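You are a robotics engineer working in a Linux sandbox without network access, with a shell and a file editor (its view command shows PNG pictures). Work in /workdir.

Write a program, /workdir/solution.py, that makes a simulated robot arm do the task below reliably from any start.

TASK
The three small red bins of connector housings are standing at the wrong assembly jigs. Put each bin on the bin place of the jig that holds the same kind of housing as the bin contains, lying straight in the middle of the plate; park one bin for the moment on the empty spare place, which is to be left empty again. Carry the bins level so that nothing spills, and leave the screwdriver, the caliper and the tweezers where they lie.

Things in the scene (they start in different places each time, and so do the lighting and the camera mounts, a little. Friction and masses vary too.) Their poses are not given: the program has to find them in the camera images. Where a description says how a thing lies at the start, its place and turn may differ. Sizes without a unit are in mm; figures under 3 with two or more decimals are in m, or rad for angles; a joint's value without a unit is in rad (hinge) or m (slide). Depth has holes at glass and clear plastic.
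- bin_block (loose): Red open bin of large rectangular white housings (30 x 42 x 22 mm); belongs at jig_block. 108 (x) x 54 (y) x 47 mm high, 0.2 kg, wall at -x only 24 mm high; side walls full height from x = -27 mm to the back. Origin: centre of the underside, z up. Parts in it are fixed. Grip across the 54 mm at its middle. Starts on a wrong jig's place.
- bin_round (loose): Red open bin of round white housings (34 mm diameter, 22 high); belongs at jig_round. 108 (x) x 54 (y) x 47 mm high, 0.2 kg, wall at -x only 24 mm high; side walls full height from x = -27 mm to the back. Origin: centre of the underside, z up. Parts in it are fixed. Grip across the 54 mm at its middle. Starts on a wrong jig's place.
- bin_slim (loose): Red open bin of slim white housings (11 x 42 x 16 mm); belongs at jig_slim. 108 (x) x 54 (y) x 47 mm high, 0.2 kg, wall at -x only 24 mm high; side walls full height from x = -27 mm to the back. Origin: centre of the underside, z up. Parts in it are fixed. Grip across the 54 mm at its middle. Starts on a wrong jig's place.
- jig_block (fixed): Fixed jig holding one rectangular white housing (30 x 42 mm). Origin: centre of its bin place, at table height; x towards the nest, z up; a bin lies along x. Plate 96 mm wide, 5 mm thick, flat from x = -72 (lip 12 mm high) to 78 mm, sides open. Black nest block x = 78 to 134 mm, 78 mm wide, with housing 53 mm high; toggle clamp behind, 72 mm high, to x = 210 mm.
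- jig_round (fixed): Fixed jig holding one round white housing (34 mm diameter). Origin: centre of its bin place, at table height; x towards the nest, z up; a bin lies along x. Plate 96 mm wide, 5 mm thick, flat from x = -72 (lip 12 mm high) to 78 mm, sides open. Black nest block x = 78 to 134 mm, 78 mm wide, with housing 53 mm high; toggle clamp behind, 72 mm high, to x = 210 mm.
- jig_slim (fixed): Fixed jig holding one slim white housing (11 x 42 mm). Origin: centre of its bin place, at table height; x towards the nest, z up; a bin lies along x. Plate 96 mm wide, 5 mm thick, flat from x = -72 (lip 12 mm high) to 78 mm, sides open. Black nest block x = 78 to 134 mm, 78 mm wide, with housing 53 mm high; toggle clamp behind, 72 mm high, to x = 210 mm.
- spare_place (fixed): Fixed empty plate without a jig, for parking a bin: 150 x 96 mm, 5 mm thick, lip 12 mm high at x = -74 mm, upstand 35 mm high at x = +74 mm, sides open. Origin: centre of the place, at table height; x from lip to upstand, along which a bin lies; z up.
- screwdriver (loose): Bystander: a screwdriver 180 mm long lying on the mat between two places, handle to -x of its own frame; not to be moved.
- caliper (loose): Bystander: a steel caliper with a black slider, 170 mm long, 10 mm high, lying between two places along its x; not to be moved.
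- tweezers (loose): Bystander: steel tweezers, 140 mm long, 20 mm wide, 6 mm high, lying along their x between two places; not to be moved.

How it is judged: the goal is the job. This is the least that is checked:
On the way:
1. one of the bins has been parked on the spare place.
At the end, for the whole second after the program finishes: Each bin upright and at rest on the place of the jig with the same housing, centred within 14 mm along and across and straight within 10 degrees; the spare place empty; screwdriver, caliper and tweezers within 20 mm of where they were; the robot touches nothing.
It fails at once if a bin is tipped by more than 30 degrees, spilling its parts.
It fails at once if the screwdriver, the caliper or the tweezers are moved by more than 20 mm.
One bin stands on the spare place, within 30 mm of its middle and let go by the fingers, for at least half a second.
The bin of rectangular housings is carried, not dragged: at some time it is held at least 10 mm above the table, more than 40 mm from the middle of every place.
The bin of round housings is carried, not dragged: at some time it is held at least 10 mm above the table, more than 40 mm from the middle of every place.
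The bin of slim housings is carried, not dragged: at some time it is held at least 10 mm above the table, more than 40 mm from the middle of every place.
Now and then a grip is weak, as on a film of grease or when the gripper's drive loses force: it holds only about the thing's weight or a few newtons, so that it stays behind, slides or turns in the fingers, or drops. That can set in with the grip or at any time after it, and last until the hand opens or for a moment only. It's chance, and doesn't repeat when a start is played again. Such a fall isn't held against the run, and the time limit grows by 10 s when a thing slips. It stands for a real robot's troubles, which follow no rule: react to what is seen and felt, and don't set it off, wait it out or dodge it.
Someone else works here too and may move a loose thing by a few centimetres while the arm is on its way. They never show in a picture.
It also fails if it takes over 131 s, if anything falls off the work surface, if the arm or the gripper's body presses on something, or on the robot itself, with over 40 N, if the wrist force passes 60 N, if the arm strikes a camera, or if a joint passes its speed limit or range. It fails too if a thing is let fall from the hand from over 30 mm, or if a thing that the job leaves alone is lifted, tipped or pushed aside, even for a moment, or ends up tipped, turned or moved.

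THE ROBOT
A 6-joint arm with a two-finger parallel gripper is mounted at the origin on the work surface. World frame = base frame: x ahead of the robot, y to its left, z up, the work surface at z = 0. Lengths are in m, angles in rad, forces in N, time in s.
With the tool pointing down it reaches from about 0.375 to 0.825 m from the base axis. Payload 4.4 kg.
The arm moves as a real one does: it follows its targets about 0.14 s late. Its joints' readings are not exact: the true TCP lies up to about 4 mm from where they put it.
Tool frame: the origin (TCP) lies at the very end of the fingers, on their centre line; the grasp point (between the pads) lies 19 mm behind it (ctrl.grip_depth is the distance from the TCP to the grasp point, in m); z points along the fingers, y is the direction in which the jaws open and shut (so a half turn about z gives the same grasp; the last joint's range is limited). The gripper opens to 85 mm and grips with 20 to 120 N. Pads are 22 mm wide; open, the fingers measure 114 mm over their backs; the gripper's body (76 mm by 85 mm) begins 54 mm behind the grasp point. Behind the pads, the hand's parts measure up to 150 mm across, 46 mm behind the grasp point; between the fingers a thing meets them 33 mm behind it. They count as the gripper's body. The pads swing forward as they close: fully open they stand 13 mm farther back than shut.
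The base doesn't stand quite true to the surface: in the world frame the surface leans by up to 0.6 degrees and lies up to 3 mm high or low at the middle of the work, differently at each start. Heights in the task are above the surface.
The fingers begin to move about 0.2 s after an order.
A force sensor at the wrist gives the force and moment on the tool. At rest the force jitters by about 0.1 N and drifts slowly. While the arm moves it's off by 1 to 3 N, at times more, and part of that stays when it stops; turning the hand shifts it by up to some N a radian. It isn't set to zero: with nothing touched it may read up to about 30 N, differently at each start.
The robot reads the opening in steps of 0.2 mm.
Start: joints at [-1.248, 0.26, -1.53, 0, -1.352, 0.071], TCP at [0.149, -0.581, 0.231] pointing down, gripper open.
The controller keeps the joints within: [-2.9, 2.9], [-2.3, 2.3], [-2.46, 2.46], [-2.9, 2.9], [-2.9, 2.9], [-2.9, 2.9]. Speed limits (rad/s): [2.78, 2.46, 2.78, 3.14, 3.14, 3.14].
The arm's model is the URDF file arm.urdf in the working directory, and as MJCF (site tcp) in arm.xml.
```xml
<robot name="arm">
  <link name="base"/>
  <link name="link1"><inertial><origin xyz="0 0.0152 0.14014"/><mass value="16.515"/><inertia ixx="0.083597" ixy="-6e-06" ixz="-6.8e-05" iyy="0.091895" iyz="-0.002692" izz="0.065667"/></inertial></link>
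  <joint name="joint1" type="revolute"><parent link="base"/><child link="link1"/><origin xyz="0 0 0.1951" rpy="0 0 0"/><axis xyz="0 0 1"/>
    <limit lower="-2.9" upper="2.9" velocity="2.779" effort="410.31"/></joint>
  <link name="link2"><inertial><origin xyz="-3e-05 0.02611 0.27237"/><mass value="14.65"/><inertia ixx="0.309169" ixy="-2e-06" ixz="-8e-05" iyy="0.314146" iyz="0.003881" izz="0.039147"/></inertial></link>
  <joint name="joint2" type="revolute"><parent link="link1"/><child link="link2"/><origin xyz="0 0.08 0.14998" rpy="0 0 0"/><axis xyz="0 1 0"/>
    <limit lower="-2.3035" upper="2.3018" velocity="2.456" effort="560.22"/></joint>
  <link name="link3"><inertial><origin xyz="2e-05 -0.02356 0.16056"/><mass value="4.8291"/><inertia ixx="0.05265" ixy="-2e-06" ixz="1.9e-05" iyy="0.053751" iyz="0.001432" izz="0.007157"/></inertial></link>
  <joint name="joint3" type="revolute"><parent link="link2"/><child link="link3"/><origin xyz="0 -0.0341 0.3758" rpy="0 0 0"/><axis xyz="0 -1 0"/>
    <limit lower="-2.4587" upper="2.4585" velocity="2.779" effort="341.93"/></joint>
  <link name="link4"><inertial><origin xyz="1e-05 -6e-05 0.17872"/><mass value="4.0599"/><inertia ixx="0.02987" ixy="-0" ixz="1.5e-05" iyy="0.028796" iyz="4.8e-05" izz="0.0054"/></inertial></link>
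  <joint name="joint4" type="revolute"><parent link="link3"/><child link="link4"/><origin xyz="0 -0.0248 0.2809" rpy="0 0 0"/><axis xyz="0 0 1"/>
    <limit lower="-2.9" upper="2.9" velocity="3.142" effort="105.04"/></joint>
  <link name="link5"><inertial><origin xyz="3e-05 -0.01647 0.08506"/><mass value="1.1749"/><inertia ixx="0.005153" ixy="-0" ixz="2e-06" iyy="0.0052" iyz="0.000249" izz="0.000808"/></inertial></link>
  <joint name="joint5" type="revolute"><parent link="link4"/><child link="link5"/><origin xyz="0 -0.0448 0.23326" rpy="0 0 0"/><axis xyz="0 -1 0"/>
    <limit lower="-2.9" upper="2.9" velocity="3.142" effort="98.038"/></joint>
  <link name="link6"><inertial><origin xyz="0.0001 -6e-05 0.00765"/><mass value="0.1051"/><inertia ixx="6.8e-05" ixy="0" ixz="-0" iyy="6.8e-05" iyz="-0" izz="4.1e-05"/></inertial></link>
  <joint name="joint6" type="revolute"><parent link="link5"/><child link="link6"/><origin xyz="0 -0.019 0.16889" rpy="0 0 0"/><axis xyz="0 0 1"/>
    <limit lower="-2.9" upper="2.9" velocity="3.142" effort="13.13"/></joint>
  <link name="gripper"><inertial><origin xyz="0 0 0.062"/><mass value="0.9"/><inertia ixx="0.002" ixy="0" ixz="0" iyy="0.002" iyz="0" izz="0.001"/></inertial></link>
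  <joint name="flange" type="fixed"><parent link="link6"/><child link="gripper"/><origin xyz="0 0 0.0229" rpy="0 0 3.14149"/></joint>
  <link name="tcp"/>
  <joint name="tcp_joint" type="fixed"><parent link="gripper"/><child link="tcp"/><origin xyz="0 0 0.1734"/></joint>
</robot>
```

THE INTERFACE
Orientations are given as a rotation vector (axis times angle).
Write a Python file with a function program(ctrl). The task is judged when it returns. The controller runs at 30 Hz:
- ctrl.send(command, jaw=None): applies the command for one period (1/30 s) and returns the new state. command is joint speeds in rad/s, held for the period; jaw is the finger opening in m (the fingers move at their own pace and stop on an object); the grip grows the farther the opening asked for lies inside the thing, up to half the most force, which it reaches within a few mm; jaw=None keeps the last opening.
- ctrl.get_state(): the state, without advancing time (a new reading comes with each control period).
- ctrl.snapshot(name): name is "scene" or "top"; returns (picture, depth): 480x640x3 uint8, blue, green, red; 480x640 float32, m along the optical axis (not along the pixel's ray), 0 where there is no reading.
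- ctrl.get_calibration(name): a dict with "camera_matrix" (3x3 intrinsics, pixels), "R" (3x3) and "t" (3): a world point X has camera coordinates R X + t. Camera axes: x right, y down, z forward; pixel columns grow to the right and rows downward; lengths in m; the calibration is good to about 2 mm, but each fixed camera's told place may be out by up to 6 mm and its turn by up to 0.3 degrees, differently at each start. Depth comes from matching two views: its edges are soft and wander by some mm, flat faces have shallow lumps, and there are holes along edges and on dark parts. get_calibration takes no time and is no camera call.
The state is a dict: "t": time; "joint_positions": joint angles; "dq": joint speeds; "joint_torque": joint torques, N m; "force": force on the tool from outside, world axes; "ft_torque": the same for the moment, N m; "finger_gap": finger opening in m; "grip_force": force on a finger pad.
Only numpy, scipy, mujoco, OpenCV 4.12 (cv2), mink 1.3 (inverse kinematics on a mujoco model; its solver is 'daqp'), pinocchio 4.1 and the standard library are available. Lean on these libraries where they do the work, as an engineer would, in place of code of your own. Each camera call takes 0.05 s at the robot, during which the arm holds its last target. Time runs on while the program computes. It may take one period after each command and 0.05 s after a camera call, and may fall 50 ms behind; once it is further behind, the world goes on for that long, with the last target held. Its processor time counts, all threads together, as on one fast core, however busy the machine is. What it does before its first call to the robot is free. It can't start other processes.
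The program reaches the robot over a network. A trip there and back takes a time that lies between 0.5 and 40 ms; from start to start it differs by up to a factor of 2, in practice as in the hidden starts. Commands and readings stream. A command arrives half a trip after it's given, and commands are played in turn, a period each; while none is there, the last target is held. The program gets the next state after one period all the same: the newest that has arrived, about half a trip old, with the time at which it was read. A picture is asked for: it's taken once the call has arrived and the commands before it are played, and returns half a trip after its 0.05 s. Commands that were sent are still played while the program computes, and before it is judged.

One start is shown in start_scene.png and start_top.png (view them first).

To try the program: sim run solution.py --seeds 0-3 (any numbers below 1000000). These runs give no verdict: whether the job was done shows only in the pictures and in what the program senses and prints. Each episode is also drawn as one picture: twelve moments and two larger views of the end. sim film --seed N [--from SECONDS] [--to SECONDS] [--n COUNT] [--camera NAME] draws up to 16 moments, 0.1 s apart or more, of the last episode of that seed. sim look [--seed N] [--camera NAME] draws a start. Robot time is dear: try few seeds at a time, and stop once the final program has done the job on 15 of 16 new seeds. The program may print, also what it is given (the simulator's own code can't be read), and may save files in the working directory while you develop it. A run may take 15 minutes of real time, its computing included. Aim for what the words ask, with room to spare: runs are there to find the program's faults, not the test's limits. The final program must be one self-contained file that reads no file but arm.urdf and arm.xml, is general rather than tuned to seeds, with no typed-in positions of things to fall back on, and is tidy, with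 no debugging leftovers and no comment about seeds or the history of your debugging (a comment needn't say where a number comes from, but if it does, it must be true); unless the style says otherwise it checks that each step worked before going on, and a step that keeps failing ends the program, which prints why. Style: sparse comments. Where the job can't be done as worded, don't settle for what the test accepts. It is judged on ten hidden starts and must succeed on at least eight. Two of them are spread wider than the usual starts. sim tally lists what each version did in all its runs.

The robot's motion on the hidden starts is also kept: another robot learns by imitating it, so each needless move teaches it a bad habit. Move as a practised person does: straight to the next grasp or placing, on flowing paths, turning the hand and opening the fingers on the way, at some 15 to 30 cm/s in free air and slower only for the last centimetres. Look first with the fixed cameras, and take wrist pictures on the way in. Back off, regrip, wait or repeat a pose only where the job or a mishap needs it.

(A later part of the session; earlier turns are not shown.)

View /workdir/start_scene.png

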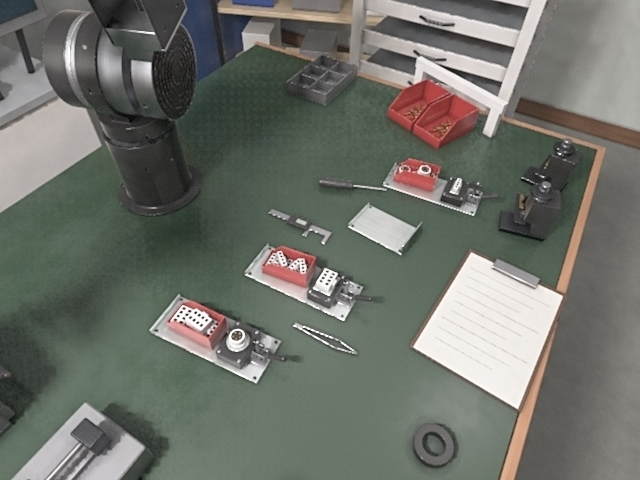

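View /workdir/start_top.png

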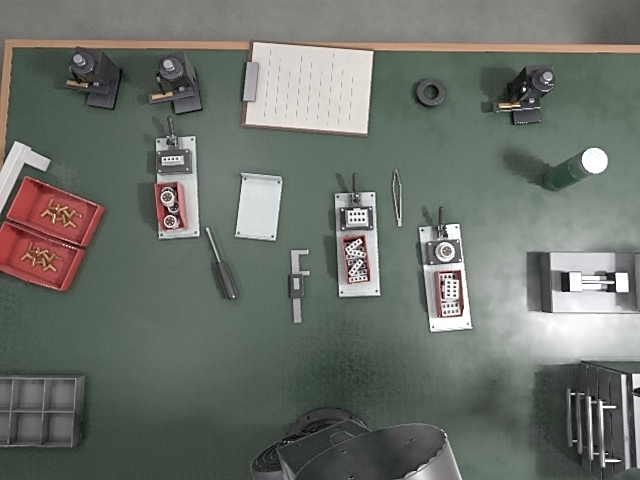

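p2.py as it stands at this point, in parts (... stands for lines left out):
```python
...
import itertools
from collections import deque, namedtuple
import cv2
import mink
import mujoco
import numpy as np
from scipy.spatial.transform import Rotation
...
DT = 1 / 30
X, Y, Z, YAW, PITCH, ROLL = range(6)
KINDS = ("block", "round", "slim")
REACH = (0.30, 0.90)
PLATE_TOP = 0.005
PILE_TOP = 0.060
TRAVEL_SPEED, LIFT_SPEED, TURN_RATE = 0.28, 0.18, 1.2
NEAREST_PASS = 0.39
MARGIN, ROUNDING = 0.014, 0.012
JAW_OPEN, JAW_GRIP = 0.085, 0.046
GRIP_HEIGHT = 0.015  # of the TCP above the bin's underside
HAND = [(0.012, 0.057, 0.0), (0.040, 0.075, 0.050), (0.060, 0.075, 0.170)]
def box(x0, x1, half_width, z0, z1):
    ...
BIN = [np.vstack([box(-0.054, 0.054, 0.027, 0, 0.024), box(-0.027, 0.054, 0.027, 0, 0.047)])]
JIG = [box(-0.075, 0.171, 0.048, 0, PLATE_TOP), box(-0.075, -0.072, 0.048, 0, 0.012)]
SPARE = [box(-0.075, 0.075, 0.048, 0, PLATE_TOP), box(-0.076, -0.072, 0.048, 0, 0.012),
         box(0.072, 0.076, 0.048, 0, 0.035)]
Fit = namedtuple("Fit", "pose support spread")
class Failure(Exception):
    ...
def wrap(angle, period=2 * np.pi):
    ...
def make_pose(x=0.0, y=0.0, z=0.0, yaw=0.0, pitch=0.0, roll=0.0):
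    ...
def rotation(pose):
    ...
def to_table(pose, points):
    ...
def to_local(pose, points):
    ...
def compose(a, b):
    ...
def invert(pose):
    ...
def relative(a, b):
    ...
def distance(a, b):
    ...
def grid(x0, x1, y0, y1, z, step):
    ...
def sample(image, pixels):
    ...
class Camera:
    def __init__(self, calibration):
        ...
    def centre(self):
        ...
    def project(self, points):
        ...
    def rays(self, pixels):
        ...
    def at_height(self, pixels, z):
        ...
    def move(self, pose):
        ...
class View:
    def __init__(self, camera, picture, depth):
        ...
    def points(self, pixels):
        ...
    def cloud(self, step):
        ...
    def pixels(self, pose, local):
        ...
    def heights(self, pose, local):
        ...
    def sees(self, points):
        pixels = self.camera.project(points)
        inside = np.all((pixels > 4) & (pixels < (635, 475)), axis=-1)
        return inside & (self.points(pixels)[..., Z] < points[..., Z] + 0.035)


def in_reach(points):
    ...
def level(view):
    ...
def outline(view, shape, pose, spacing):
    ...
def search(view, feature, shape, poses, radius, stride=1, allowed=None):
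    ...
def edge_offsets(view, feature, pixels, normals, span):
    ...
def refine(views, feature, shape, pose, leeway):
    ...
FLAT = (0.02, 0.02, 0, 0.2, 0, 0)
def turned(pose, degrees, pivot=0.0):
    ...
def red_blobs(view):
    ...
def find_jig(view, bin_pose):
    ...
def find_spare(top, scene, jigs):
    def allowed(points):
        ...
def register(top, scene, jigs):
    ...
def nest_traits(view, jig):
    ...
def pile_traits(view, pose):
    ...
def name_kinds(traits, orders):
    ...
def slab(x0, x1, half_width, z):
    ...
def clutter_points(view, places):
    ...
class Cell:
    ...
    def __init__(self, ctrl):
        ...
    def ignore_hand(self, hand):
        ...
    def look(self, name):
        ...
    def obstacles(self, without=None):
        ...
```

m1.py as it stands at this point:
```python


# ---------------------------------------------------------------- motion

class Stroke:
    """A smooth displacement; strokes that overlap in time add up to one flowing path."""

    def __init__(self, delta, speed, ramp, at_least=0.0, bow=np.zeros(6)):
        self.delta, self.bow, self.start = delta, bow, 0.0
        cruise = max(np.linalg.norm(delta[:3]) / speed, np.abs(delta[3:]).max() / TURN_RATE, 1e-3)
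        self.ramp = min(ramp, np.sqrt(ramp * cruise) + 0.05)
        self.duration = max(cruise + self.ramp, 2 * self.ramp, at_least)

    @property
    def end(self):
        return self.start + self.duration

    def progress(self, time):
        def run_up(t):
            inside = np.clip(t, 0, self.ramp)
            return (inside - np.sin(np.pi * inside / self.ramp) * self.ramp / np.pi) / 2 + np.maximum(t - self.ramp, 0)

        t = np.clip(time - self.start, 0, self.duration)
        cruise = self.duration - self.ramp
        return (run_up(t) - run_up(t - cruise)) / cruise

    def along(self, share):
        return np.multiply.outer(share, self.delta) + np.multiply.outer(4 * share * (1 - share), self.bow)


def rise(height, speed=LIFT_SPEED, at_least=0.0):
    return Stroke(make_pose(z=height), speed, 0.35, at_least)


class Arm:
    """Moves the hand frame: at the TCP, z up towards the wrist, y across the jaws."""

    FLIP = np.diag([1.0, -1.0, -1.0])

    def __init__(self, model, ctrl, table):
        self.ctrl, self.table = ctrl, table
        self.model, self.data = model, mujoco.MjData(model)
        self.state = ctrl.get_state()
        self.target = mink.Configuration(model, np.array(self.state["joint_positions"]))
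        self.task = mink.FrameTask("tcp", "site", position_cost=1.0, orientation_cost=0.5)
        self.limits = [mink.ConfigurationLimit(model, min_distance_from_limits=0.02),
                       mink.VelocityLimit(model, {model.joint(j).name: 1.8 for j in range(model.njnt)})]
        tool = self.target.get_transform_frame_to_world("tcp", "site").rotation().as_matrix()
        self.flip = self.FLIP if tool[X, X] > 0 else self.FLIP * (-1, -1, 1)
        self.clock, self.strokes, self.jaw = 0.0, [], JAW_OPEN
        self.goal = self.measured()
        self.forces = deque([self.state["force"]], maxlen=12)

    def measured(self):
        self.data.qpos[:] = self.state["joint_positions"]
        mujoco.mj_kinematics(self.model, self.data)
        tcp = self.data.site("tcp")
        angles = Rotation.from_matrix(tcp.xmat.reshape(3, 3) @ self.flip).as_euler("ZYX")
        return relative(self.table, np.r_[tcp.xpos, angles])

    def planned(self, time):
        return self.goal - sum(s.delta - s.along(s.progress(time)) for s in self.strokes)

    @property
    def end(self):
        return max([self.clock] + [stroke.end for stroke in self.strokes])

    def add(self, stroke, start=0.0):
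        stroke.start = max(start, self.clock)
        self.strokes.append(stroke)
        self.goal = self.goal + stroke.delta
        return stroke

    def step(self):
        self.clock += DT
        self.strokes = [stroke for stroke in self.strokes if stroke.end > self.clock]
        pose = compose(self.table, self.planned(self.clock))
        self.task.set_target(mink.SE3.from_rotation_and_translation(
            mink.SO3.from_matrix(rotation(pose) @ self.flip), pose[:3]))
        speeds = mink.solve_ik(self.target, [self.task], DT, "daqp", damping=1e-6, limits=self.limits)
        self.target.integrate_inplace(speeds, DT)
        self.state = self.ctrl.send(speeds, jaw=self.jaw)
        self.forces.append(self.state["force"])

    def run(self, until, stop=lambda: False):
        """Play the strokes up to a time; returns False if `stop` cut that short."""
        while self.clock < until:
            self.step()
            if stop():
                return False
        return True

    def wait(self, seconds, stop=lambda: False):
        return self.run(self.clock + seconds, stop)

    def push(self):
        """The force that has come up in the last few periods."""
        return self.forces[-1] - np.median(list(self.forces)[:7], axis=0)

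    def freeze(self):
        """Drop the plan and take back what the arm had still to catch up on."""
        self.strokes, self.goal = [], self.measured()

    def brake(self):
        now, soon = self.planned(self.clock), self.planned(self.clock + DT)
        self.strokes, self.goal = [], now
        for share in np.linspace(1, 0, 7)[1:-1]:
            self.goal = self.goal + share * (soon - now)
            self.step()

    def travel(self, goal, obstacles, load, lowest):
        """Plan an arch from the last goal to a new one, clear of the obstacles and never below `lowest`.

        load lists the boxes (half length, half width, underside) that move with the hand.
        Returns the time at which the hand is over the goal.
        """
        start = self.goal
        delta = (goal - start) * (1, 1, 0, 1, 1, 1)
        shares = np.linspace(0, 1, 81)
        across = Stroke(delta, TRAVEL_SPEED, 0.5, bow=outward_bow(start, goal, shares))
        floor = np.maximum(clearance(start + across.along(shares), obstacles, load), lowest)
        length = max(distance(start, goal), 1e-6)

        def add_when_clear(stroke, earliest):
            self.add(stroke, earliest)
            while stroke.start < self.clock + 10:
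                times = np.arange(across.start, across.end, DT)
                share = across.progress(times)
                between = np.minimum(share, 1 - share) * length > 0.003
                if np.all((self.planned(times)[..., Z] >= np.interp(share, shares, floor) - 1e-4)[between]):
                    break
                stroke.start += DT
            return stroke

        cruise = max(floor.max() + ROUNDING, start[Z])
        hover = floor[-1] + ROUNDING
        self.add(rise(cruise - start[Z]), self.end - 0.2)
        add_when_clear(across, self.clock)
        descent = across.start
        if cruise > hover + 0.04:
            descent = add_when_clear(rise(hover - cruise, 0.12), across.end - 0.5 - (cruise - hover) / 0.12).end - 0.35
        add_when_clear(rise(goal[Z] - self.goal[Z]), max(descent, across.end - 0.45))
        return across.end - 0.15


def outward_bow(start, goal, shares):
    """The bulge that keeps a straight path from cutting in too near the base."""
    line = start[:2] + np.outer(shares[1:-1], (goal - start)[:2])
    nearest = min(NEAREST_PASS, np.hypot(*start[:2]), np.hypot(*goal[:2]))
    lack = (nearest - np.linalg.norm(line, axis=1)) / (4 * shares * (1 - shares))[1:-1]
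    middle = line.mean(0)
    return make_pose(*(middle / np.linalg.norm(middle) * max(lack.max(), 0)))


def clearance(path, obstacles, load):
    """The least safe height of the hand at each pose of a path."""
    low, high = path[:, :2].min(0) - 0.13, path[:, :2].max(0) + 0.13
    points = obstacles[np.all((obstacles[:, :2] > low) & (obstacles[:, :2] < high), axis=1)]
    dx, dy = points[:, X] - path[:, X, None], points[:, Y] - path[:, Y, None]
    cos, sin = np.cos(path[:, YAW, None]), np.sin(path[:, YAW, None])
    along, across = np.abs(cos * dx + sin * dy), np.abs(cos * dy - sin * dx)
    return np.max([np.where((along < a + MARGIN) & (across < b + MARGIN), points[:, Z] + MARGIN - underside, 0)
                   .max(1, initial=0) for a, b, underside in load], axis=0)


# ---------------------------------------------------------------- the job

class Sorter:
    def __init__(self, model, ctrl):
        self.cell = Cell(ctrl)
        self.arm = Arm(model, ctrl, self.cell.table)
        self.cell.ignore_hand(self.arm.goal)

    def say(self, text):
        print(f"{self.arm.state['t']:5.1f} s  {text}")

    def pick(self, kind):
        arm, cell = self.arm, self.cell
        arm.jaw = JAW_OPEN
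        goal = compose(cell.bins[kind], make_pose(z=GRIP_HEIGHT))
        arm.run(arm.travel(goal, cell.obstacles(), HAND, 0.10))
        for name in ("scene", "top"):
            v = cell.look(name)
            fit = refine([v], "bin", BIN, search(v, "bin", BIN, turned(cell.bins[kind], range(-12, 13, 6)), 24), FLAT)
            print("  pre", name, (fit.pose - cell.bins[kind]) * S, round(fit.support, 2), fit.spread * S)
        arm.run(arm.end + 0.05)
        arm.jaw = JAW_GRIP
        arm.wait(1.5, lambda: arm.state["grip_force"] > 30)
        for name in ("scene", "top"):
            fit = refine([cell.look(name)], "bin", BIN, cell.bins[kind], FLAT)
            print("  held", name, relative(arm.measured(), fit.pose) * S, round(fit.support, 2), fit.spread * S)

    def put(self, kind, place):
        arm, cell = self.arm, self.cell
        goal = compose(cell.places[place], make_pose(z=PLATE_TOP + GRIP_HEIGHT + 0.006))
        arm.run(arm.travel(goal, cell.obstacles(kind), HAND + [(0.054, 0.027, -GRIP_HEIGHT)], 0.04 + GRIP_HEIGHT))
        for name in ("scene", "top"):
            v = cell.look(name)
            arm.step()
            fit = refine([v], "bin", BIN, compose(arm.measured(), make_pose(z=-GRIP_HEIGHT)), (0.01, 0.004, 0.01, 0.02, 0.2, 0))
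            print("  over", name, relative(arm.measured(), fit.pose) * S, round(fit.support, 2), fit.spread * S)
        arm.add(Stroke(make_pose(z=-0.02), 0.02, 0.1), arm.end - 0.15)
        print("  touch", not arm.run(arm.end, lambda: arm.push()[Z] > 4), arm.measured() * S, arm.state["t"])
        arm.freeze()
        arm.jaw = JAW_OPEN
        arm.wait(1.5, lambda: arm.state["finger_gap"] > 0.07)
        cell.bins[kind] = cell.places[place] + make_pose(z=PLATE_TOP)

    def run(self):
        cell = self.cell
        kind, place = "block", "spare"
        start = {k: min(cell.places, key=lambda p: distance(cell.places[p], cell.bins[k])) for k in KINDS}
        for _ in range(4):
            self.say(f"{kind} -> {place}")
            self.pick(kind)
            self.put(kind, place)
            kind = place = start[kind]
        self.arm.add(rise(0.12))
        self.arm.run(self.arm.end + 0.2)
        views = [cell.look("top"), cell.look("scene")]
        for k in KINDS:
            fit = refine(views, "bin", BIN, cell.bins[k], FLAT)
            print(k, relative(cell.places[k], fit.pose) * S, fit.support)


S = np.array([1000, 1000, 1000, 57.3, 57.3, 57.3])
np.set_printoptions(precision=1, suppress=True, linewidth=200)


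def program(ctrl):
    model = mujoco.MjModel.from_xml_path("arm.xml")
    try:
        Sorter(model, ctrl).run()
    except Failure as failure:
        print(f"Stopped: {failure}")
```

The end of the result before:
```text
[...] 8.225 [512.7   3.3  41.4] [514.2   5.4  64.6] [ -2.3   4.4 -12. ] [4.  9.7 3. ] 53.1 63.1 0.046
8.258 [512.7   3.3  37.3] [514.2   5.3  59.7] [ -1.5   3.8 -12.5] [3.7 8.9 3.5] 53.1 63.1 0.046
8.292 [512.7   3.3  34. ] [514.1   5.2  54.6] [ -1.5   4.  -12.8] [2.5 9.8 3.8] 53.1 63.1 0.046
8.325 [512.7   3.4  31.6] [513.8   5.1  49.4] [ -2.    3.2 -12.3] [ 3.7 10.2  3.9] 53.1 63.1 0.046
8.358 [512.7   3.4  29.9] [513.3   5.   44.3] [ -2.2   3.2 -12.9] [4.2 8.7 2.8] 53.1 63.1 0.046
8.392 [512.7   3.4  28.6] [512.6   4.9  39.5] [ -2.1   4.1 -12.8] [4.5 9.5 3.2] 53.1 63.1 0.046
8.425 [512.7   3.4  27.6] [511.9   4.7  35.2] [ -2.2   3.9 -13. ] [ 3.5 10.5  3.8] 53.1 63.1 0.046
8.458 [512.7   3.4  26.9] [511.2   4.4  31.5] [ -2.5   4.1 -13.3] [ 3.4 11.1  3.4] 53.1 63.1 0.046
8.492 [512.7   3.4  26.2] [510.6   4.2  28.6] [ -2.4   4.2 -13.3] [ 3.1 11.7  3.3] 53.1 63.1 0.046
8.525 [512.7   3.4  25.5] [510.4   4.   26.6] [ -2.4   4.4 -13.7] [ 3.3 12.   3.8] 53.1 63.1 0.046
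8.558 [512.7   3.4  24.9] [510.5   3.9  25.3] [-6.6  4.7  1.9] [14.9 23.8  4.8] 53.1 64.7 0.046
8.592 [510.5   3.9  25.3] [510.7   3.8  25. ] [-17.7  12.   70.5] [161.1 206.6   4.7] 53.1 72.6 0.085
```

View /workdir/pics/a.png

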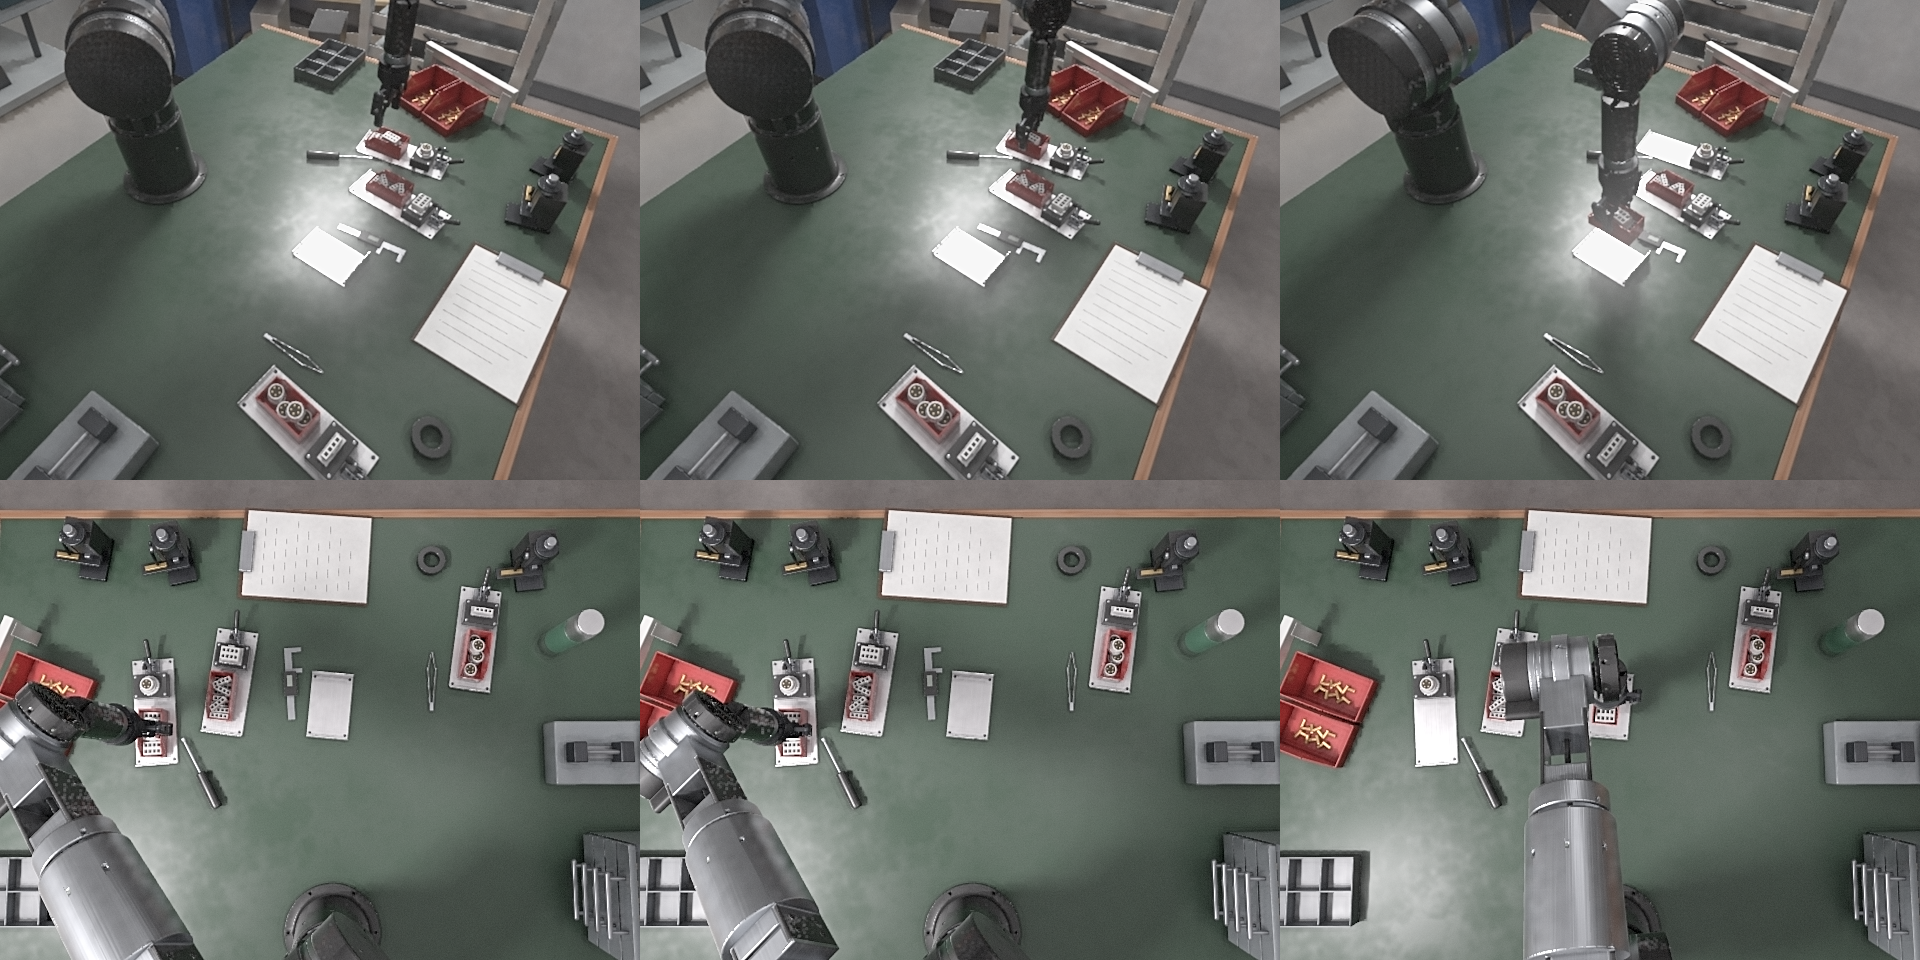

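```bash
cd /workdir; cat > sid.py <<'E'
import pickle,sys,numpy as np,cv2
L=pickle.load(open(f'logs/{sys.argv[1]}.pkl','rb'));S=L['states']
t=np.array([s['t'] for s in S]);q=np.array([s['joint_positions'] for s in S]);c=q[0]+np.cumsum([s['cmd'] for s in S],0)/30
try:
    import matplotlib;matplotlib.use('Agg');import matplotlib.pyplot as P
except Exception as e: print(e);P=None
im=np.full((1500,1800,3),255,'u1')
def pl(k,y,sc,col): cv2.polylines(im,[np.c_[t/t[-1]*1790,k*250+125-y*sc].astype('i4')],False,col,1,cv2.LINE_AA)
for j in range(6):
    best=min((np.std(q[:,j]-np.interp(t-d,t,c[:,j])),d) for d in np.arange(0,.3,.005));print(j,best)
    pl(j,0*t,0,(0,0,0));pl(j,(q[:,j]-np.interp(t-.16,t,c[:,j])),5000,(0,0,255));pl(j,np.array([s['cmd'][j] for s in S]),200,(255,0,0));pl(j,np.array([s['dq'][j] for s in S]),200,(0,160,0))
cv2.imwrite('pics/a.png',im)
E
python3 sid.py 0
```

View /workdir/pics/a.png

```text
No module named 'matplotlib'
0 (np.float64(0.001771648600427495), np.float64(0.145))
1 (np.float64(0.005507414404990014), np.float64(0.155))
2 (np.float64(0.004256583851545969), np.float64(0.16))
3 (np.float64(0.001859076293184376), np.float64(0.295))
4 (np.float64(0.004006602544912538), np.float64(0.15))
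5 (np.float64(0.0011727868543429814), np.float64(0.14))
```

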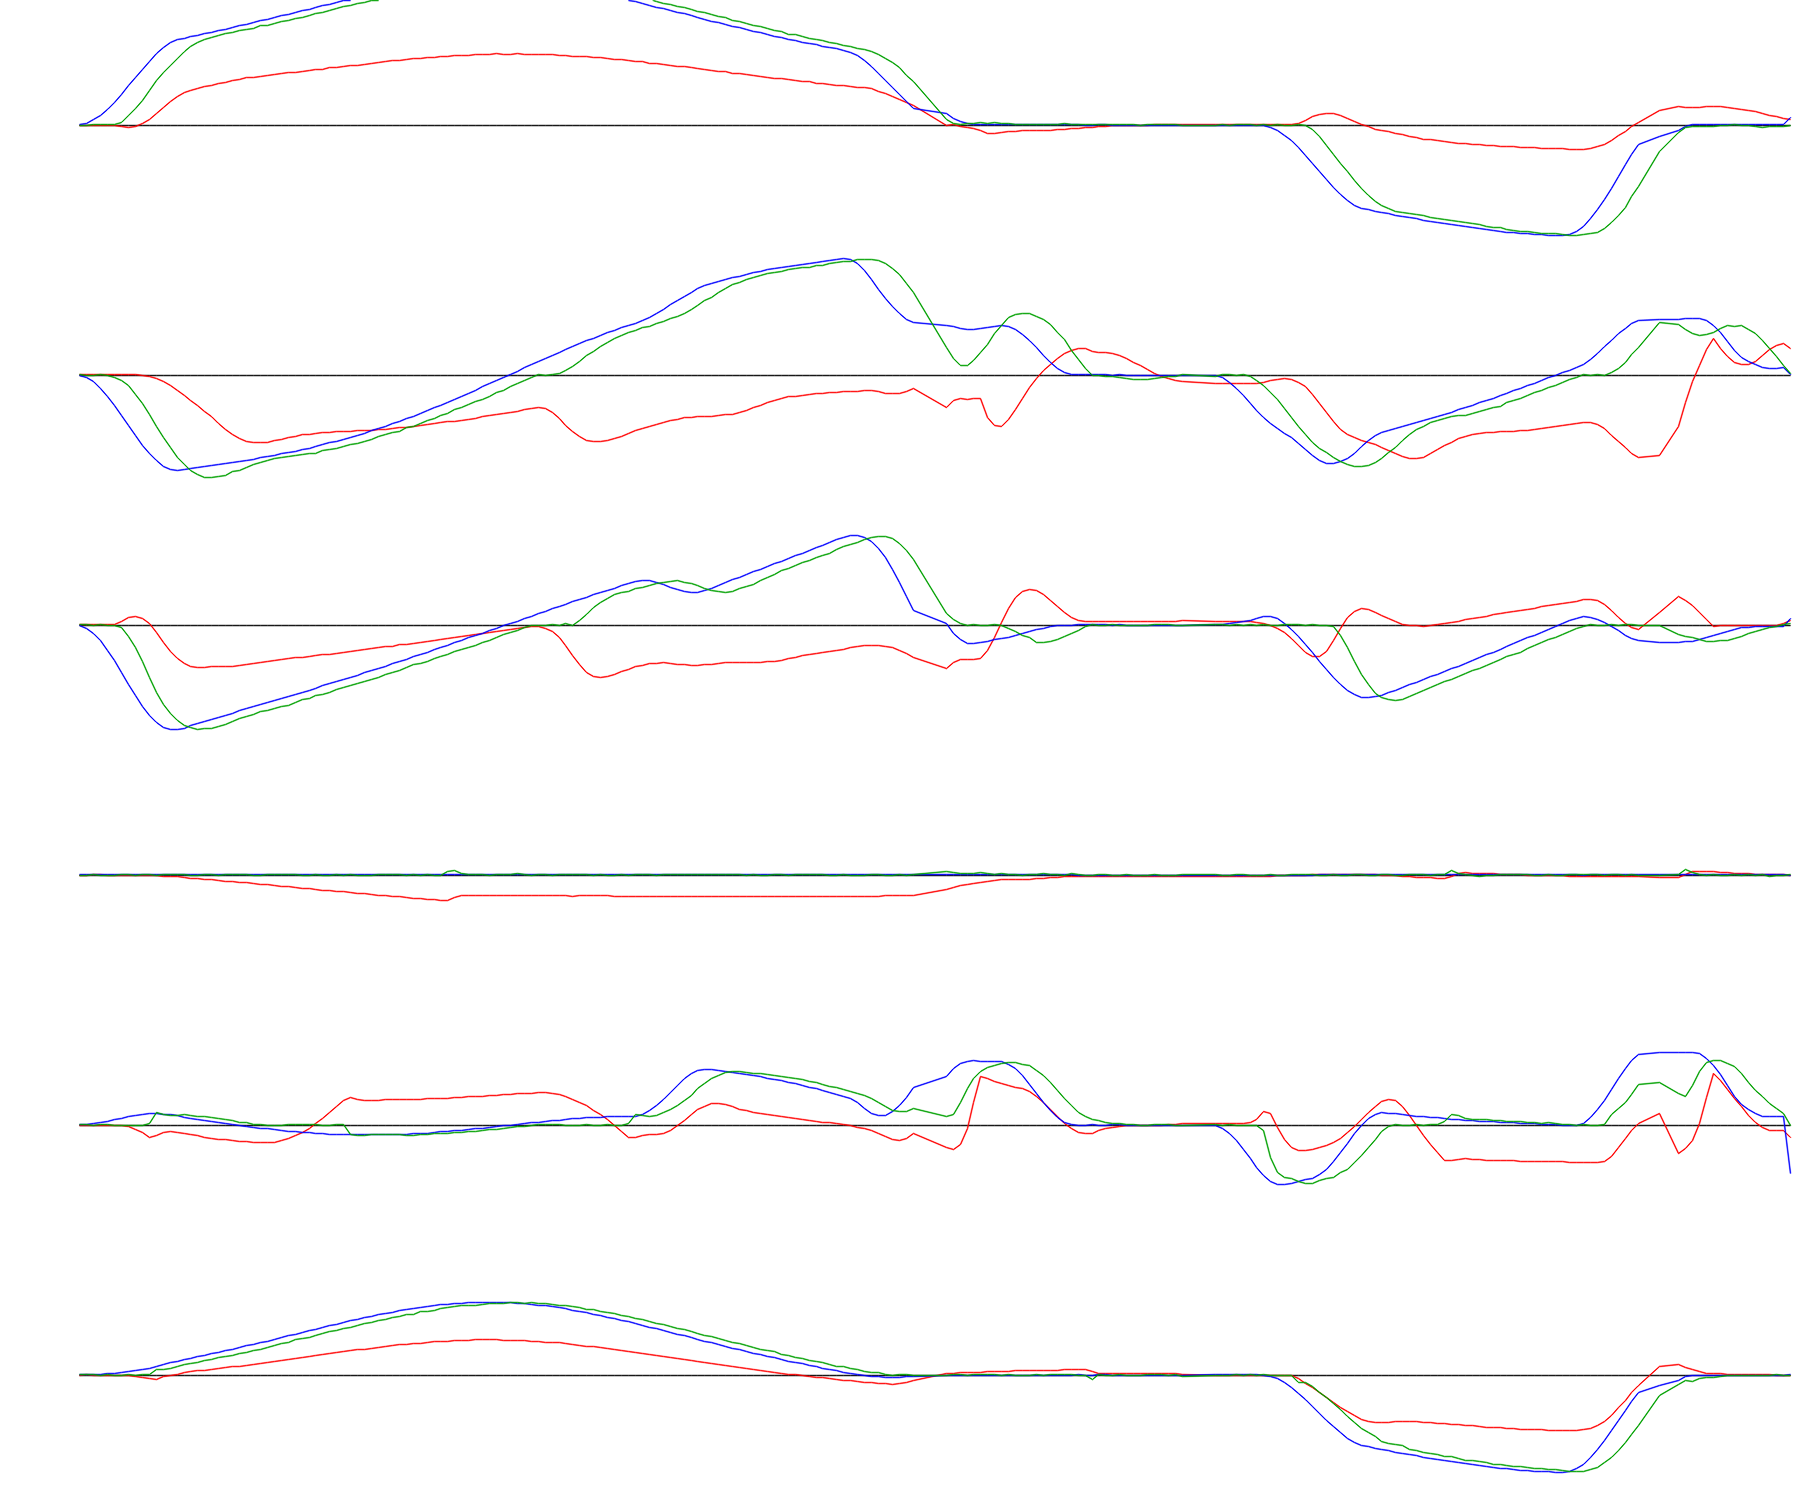

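```bash
cd /workdir; cat > t4.py <<'E'
exec(open('p2.py').read()+open('m1.py').read())
import pickle
L=pickle.load(open('logs/0.pkl','rb'))
class C:
    i=0
    def get_calibration(s,n): return L['cal'][n]
    def snapshot(s,n): s.i+=1;return L['pics'][s.i-1][3]
    def get_state(s): return L['states'][0]
c=C();cell=Cell(c);arm=Arm(mujoco.MjModel.from_xml_path('arm.xml'),c,cell.table)
out=[]
for k in (4,6):
  n,i,st,r=L['pics'][k];v=View(cell.cameras[n],*r)
  for s in (L['states'][i-1],st,L['states'][i]):
    arm.state=s;h=arm.measured();p=compose(h,make_pose(z=-.016))
    f=refine([v],'bin',BIN,search(v,'bin',BIN,[p],10),(.01,.004,.01,.02,.2,0));print(s['t'],h*S,relative(h,f.pose)*S,f.support,f.spread*S)
  l,nn=outline(v,BIN,f.pose,2);px=v.pixels(f.pose,l);o,fo=edge_offsets(v,'bin',px,nn,2);se=v.sees(to_table(f.pose,l));u,w=px.mean(0).astype(int)
  for im in (r[0],cv2.cvtColor(np.clip(v.feature['bin']*250,0,255).astype('u1'),8)):
    im=cv2.resize(im,None,fx=8,fy=8,interpolation=cv2.INTER_CUBIC)
    for p,a,b in zip(px,fo,se): cv2.circle(im,tuple(((p+.5)*8).astype(int).tolist()),2,(0,255,0) if a and b else (255,0,0) if a else (0,0,255),-1)
    out.append(im[w*8-350:w*8+350,u*8-350:u*8+350])
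cv2.imwrite('pics/a.png',np.vstack([np.hstack(out[:2]),np.hstack(out[2:])]))
E
python3 t4.py
```

View /workdir/pics/a.png

```text
5.675 [455.  408.6  21.2  -0.   -0.1   0.1] [ -0.7  -4.8 -14.2   0.1   0.5   0. ] 0.7049180327868853 [1.8 3.6 3.3 1.1 2.2 0. ]
5.7417 [455.1 408.6  21.3  -0.   -0.1   0.1] [ -0.7  -4.9 -14.4   0.1   0.6   0. ] 0.7213114754098361 [1.8 3.6 3.3 1.1 2.2 0. ]
5.8333 [455.1 408.6  21.3  -0.   -0.1   0.1] [ -0.5  -4.9 -14.5   0.1   0.3   0. ] 0.7049180327868853 [1.8 3.6 3.3 1.1 2.2 0. ]
7.8667 [516.8  23.  109.1  -5.2  -0.9   0.2] [ -0.6  -3.1 -14.6  -0.1   1.6  -0. ] 0.1625 [2.8 3.4 5.  1.1 3.7 0. ]
7.9333 [520.5  14.6 102.7  -5.4  -1.2   0.2] [ -9.2  10.1 -16.7  -0.   -0.4  -0. ] 0.21518987341772153 [2.5 3.3 4.9 1.1 3.7 0. ]
7.9667 [521.6  11.8  98.4  -5.4  -1.2   0.2] [-13.   15.7 -16.   -0.1   0.8  -0. ] 0.24691358024691357 [2.3 3.3 4.9 1.1 3.4 0. ]
```

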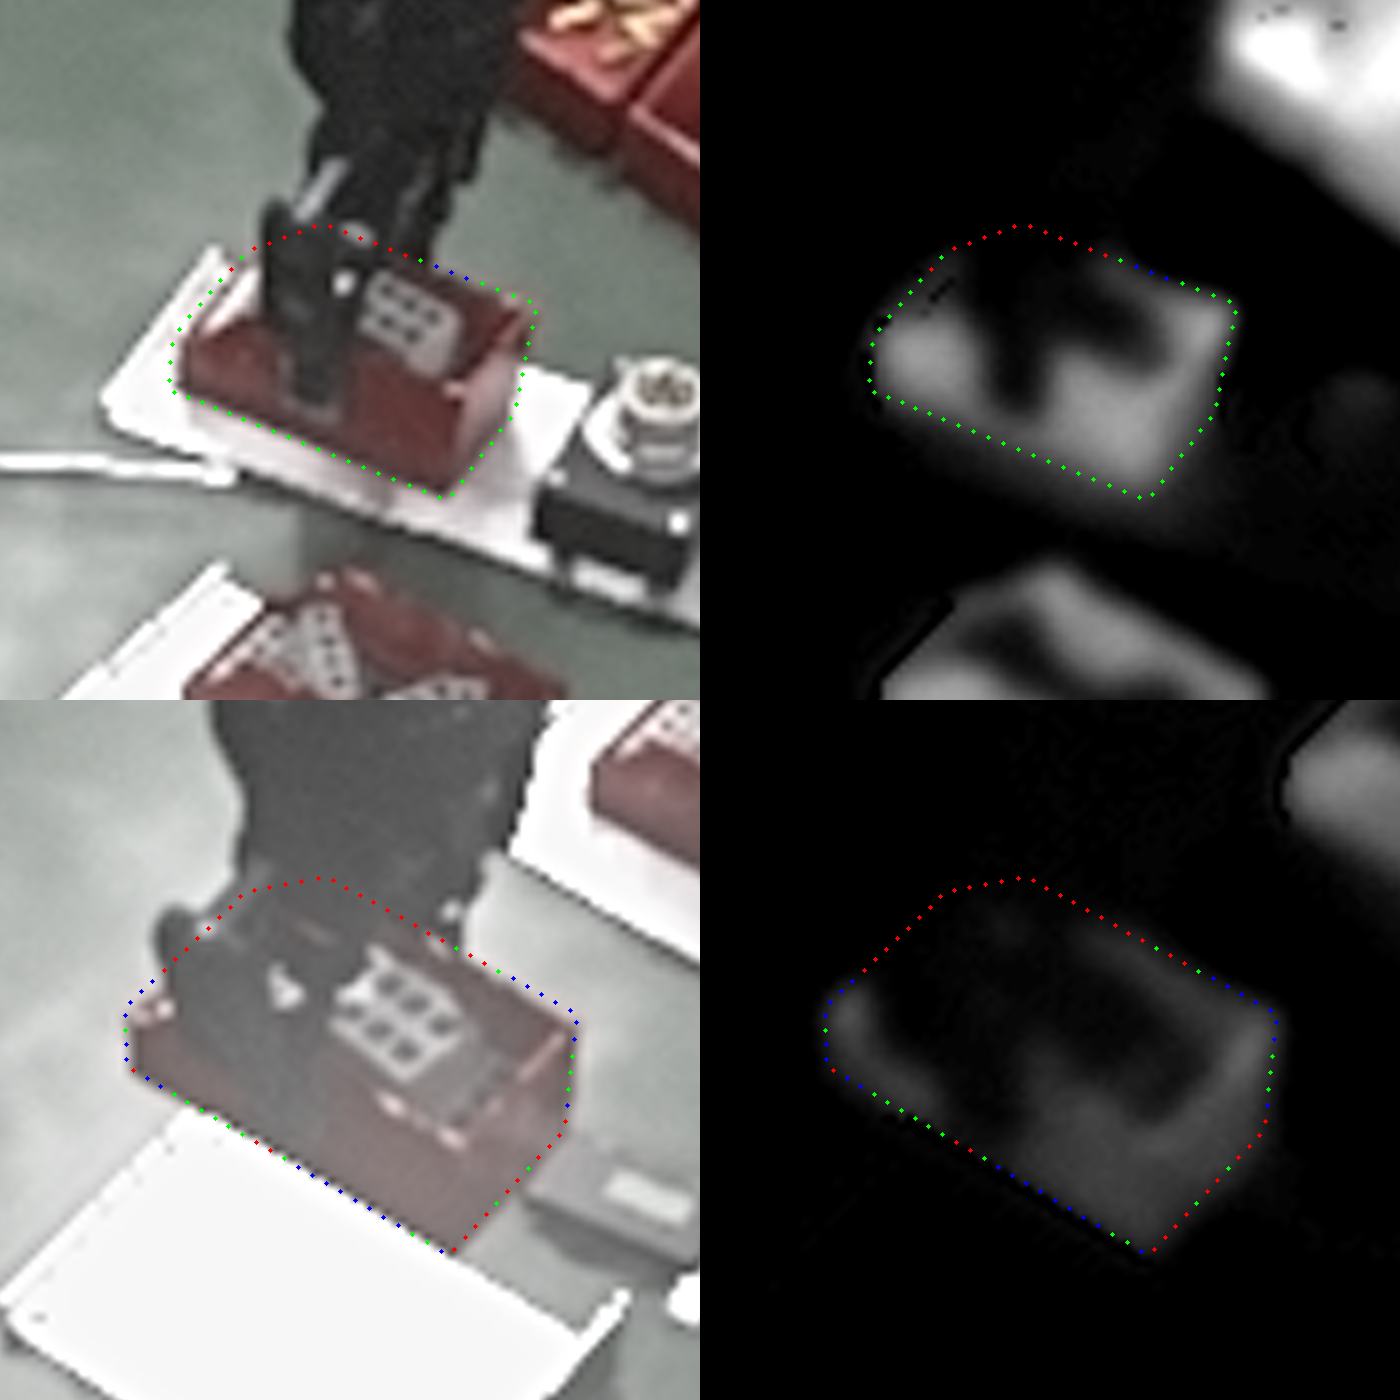

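```bash
cd /workdir; python3 - <<'E'
s=open('p2.py').read()
s=s.replace("return inside & (self.points(pixels)[..., Z] < points[..., Z] + 0.035)","return inside & ~(self.points(pixels)[..., Z] > points[..., Z] + 0.04)")
s=s.replace("at > 0.05","at > max(0.015, 0.2 * np.percentile(at, 80))")
open('p2.py','w').write(s)
s=open('m1.py').read()
s=s.replace('''        self.forces.append(self.state["force"])
''','''        self.forces.append(self.state["force"])
        self.heights.append(self.planned(self.clock)[Z])
''').replace('''maxlen=12)
''','''maxlen=12)
        self.heights = deque([self.goal[Z]], maxlen=6)
''')
a=s.index('    def put(');b=s.index('    def run(self):')
s=s[:a]+'''    def put(self, kind, place):
        arm, cell = self.arm, self.cell
        goal = compose(cell.places[place], make_pose(z=PLATE_TOP + GRIP_HEIGHT + 0.028))
        arm.travel(goal, cell.obstacles(kind), HAND + [(0.054, 0.027, -GRIP_HEIGHT)], 0.04 + GRIP_HEIGHT)
        arm.run(arm.end - 0.15)
        hand = arm.measured()
        v = cell.look("scene")
        fit = refine([v], "bin", BIN, compose(hand, make_pose(z=-GRIP_HEIGHT)), (0.01, 0.004, 0.01, 0.02, 0.2, 0))
        print("  over", relative(hand, fit.pose) * S, round(fit.support, 2), fit.spread * S)
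        arm.jaw = arm.state["finger_gap"] - 0.001
        speed = 0
        while arm.push()[Z] < 3 and arm.goal[Z] > 0.008:
            gap = arm.goal[Z] + arm.measured()[Z] - arm.heights[0] - PLATE_TOP - GRIP_HEIGHT - 0.003
            speed = min(np.clip(gap / 0.3, 0.008, 0.06), speed + 0.3 * DT)
            arm.goal = arm.goal - make_pose(z=speed * DT)
            arm.step()
        print("  touch", arm.measured() * S, arm.state["t"])
        arm.freeze()
        arm.jaw = JAW_OPEN
        arm.wait(1.5, lambda: arm.state["finger_gap"] > 0.07)
        cell.bins[kind] = cell.places[place] + make_pose(z=PLATE_TOP)

'''+s[b:]
s=s.replace('''        for name in ("scene", "top"):
            fit = refine([cell.look(name)], "bin", BIN, cell.bins[kind], FLAT)
            print("  held", name,''','''        if arm.clock < 7:
            for j in (0.049, 0.051, 0.052, 0.0525, 0.053, 0.0535, 0.054, JAW_GRIP):
                arm.jaw = j
                arm.wait(0.4)
                print(j, arm.state["finger_gap"], arm.state["grip_force"])
        if 1:
            fit = refine([cell.look("scene"), cell.look("top")], "bin", BIN, cell.bins[kind], FLAT)
            print("  held",''')
open('m1.py','w').write(s)
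E
cat p2.py m1.py rec.py > dev.py; sim run dev.py --seeds 0-0
```

```text
seed 0: stopped at 12.99 s: the force at the wrist passed 60 N (12.99 s, 0.2 s of it while the program computed)
  peaks (forces smoothed over 0.04 s; joint_speed as a share of its limit): {'wrist_N': 62.31, 'joint_speed': 0.26}
  printed:
      0.3 s  block -> spare
      pre scene [-1.4  0.3 -0.  -1.3  0.   0. ] 0.94 [1.  1.1 0.  1.9 0.  0. ]
      pre top [ 0.9  0.3 -0.  -0.5  0.   0. ] 0.54 [0.7 1.  0.  1.4 0.  0. ]
    0.049 0.053130000000000004 62.97214709222317
    0.051 0.053130000000000004 62.97167105600238
    0.052 0.053130000000000004 63.136677984148264
    0.0525 0.053130000000000004 63.137312438338995
    0.053 0.053130000000000004 58.174860421568155
    0.0535 0.053613 29.248374989256263
    0.054 0.053935000000000004 3.69986534351483
    0.046 0.053130000000000004 62.64811176806688
      held [ -0.3  -1.2 -16.3   0.2   0.1  -0.1] 0.62 [0.6 0.8 0.  1.1 0.  0. ]
      over [ -4.1   0.5 -20.2  -0.2   1.4  -0. ] 0.74 [1.8 3.  4.4 1.  2.3 0. ]
      touch [517.3   4.4  22.4  -5.6  -0.2   0. ] 12.9333
    log 1
seed 0 drawn, picture: /workdir/pics/film_14_0.png
1 run
```

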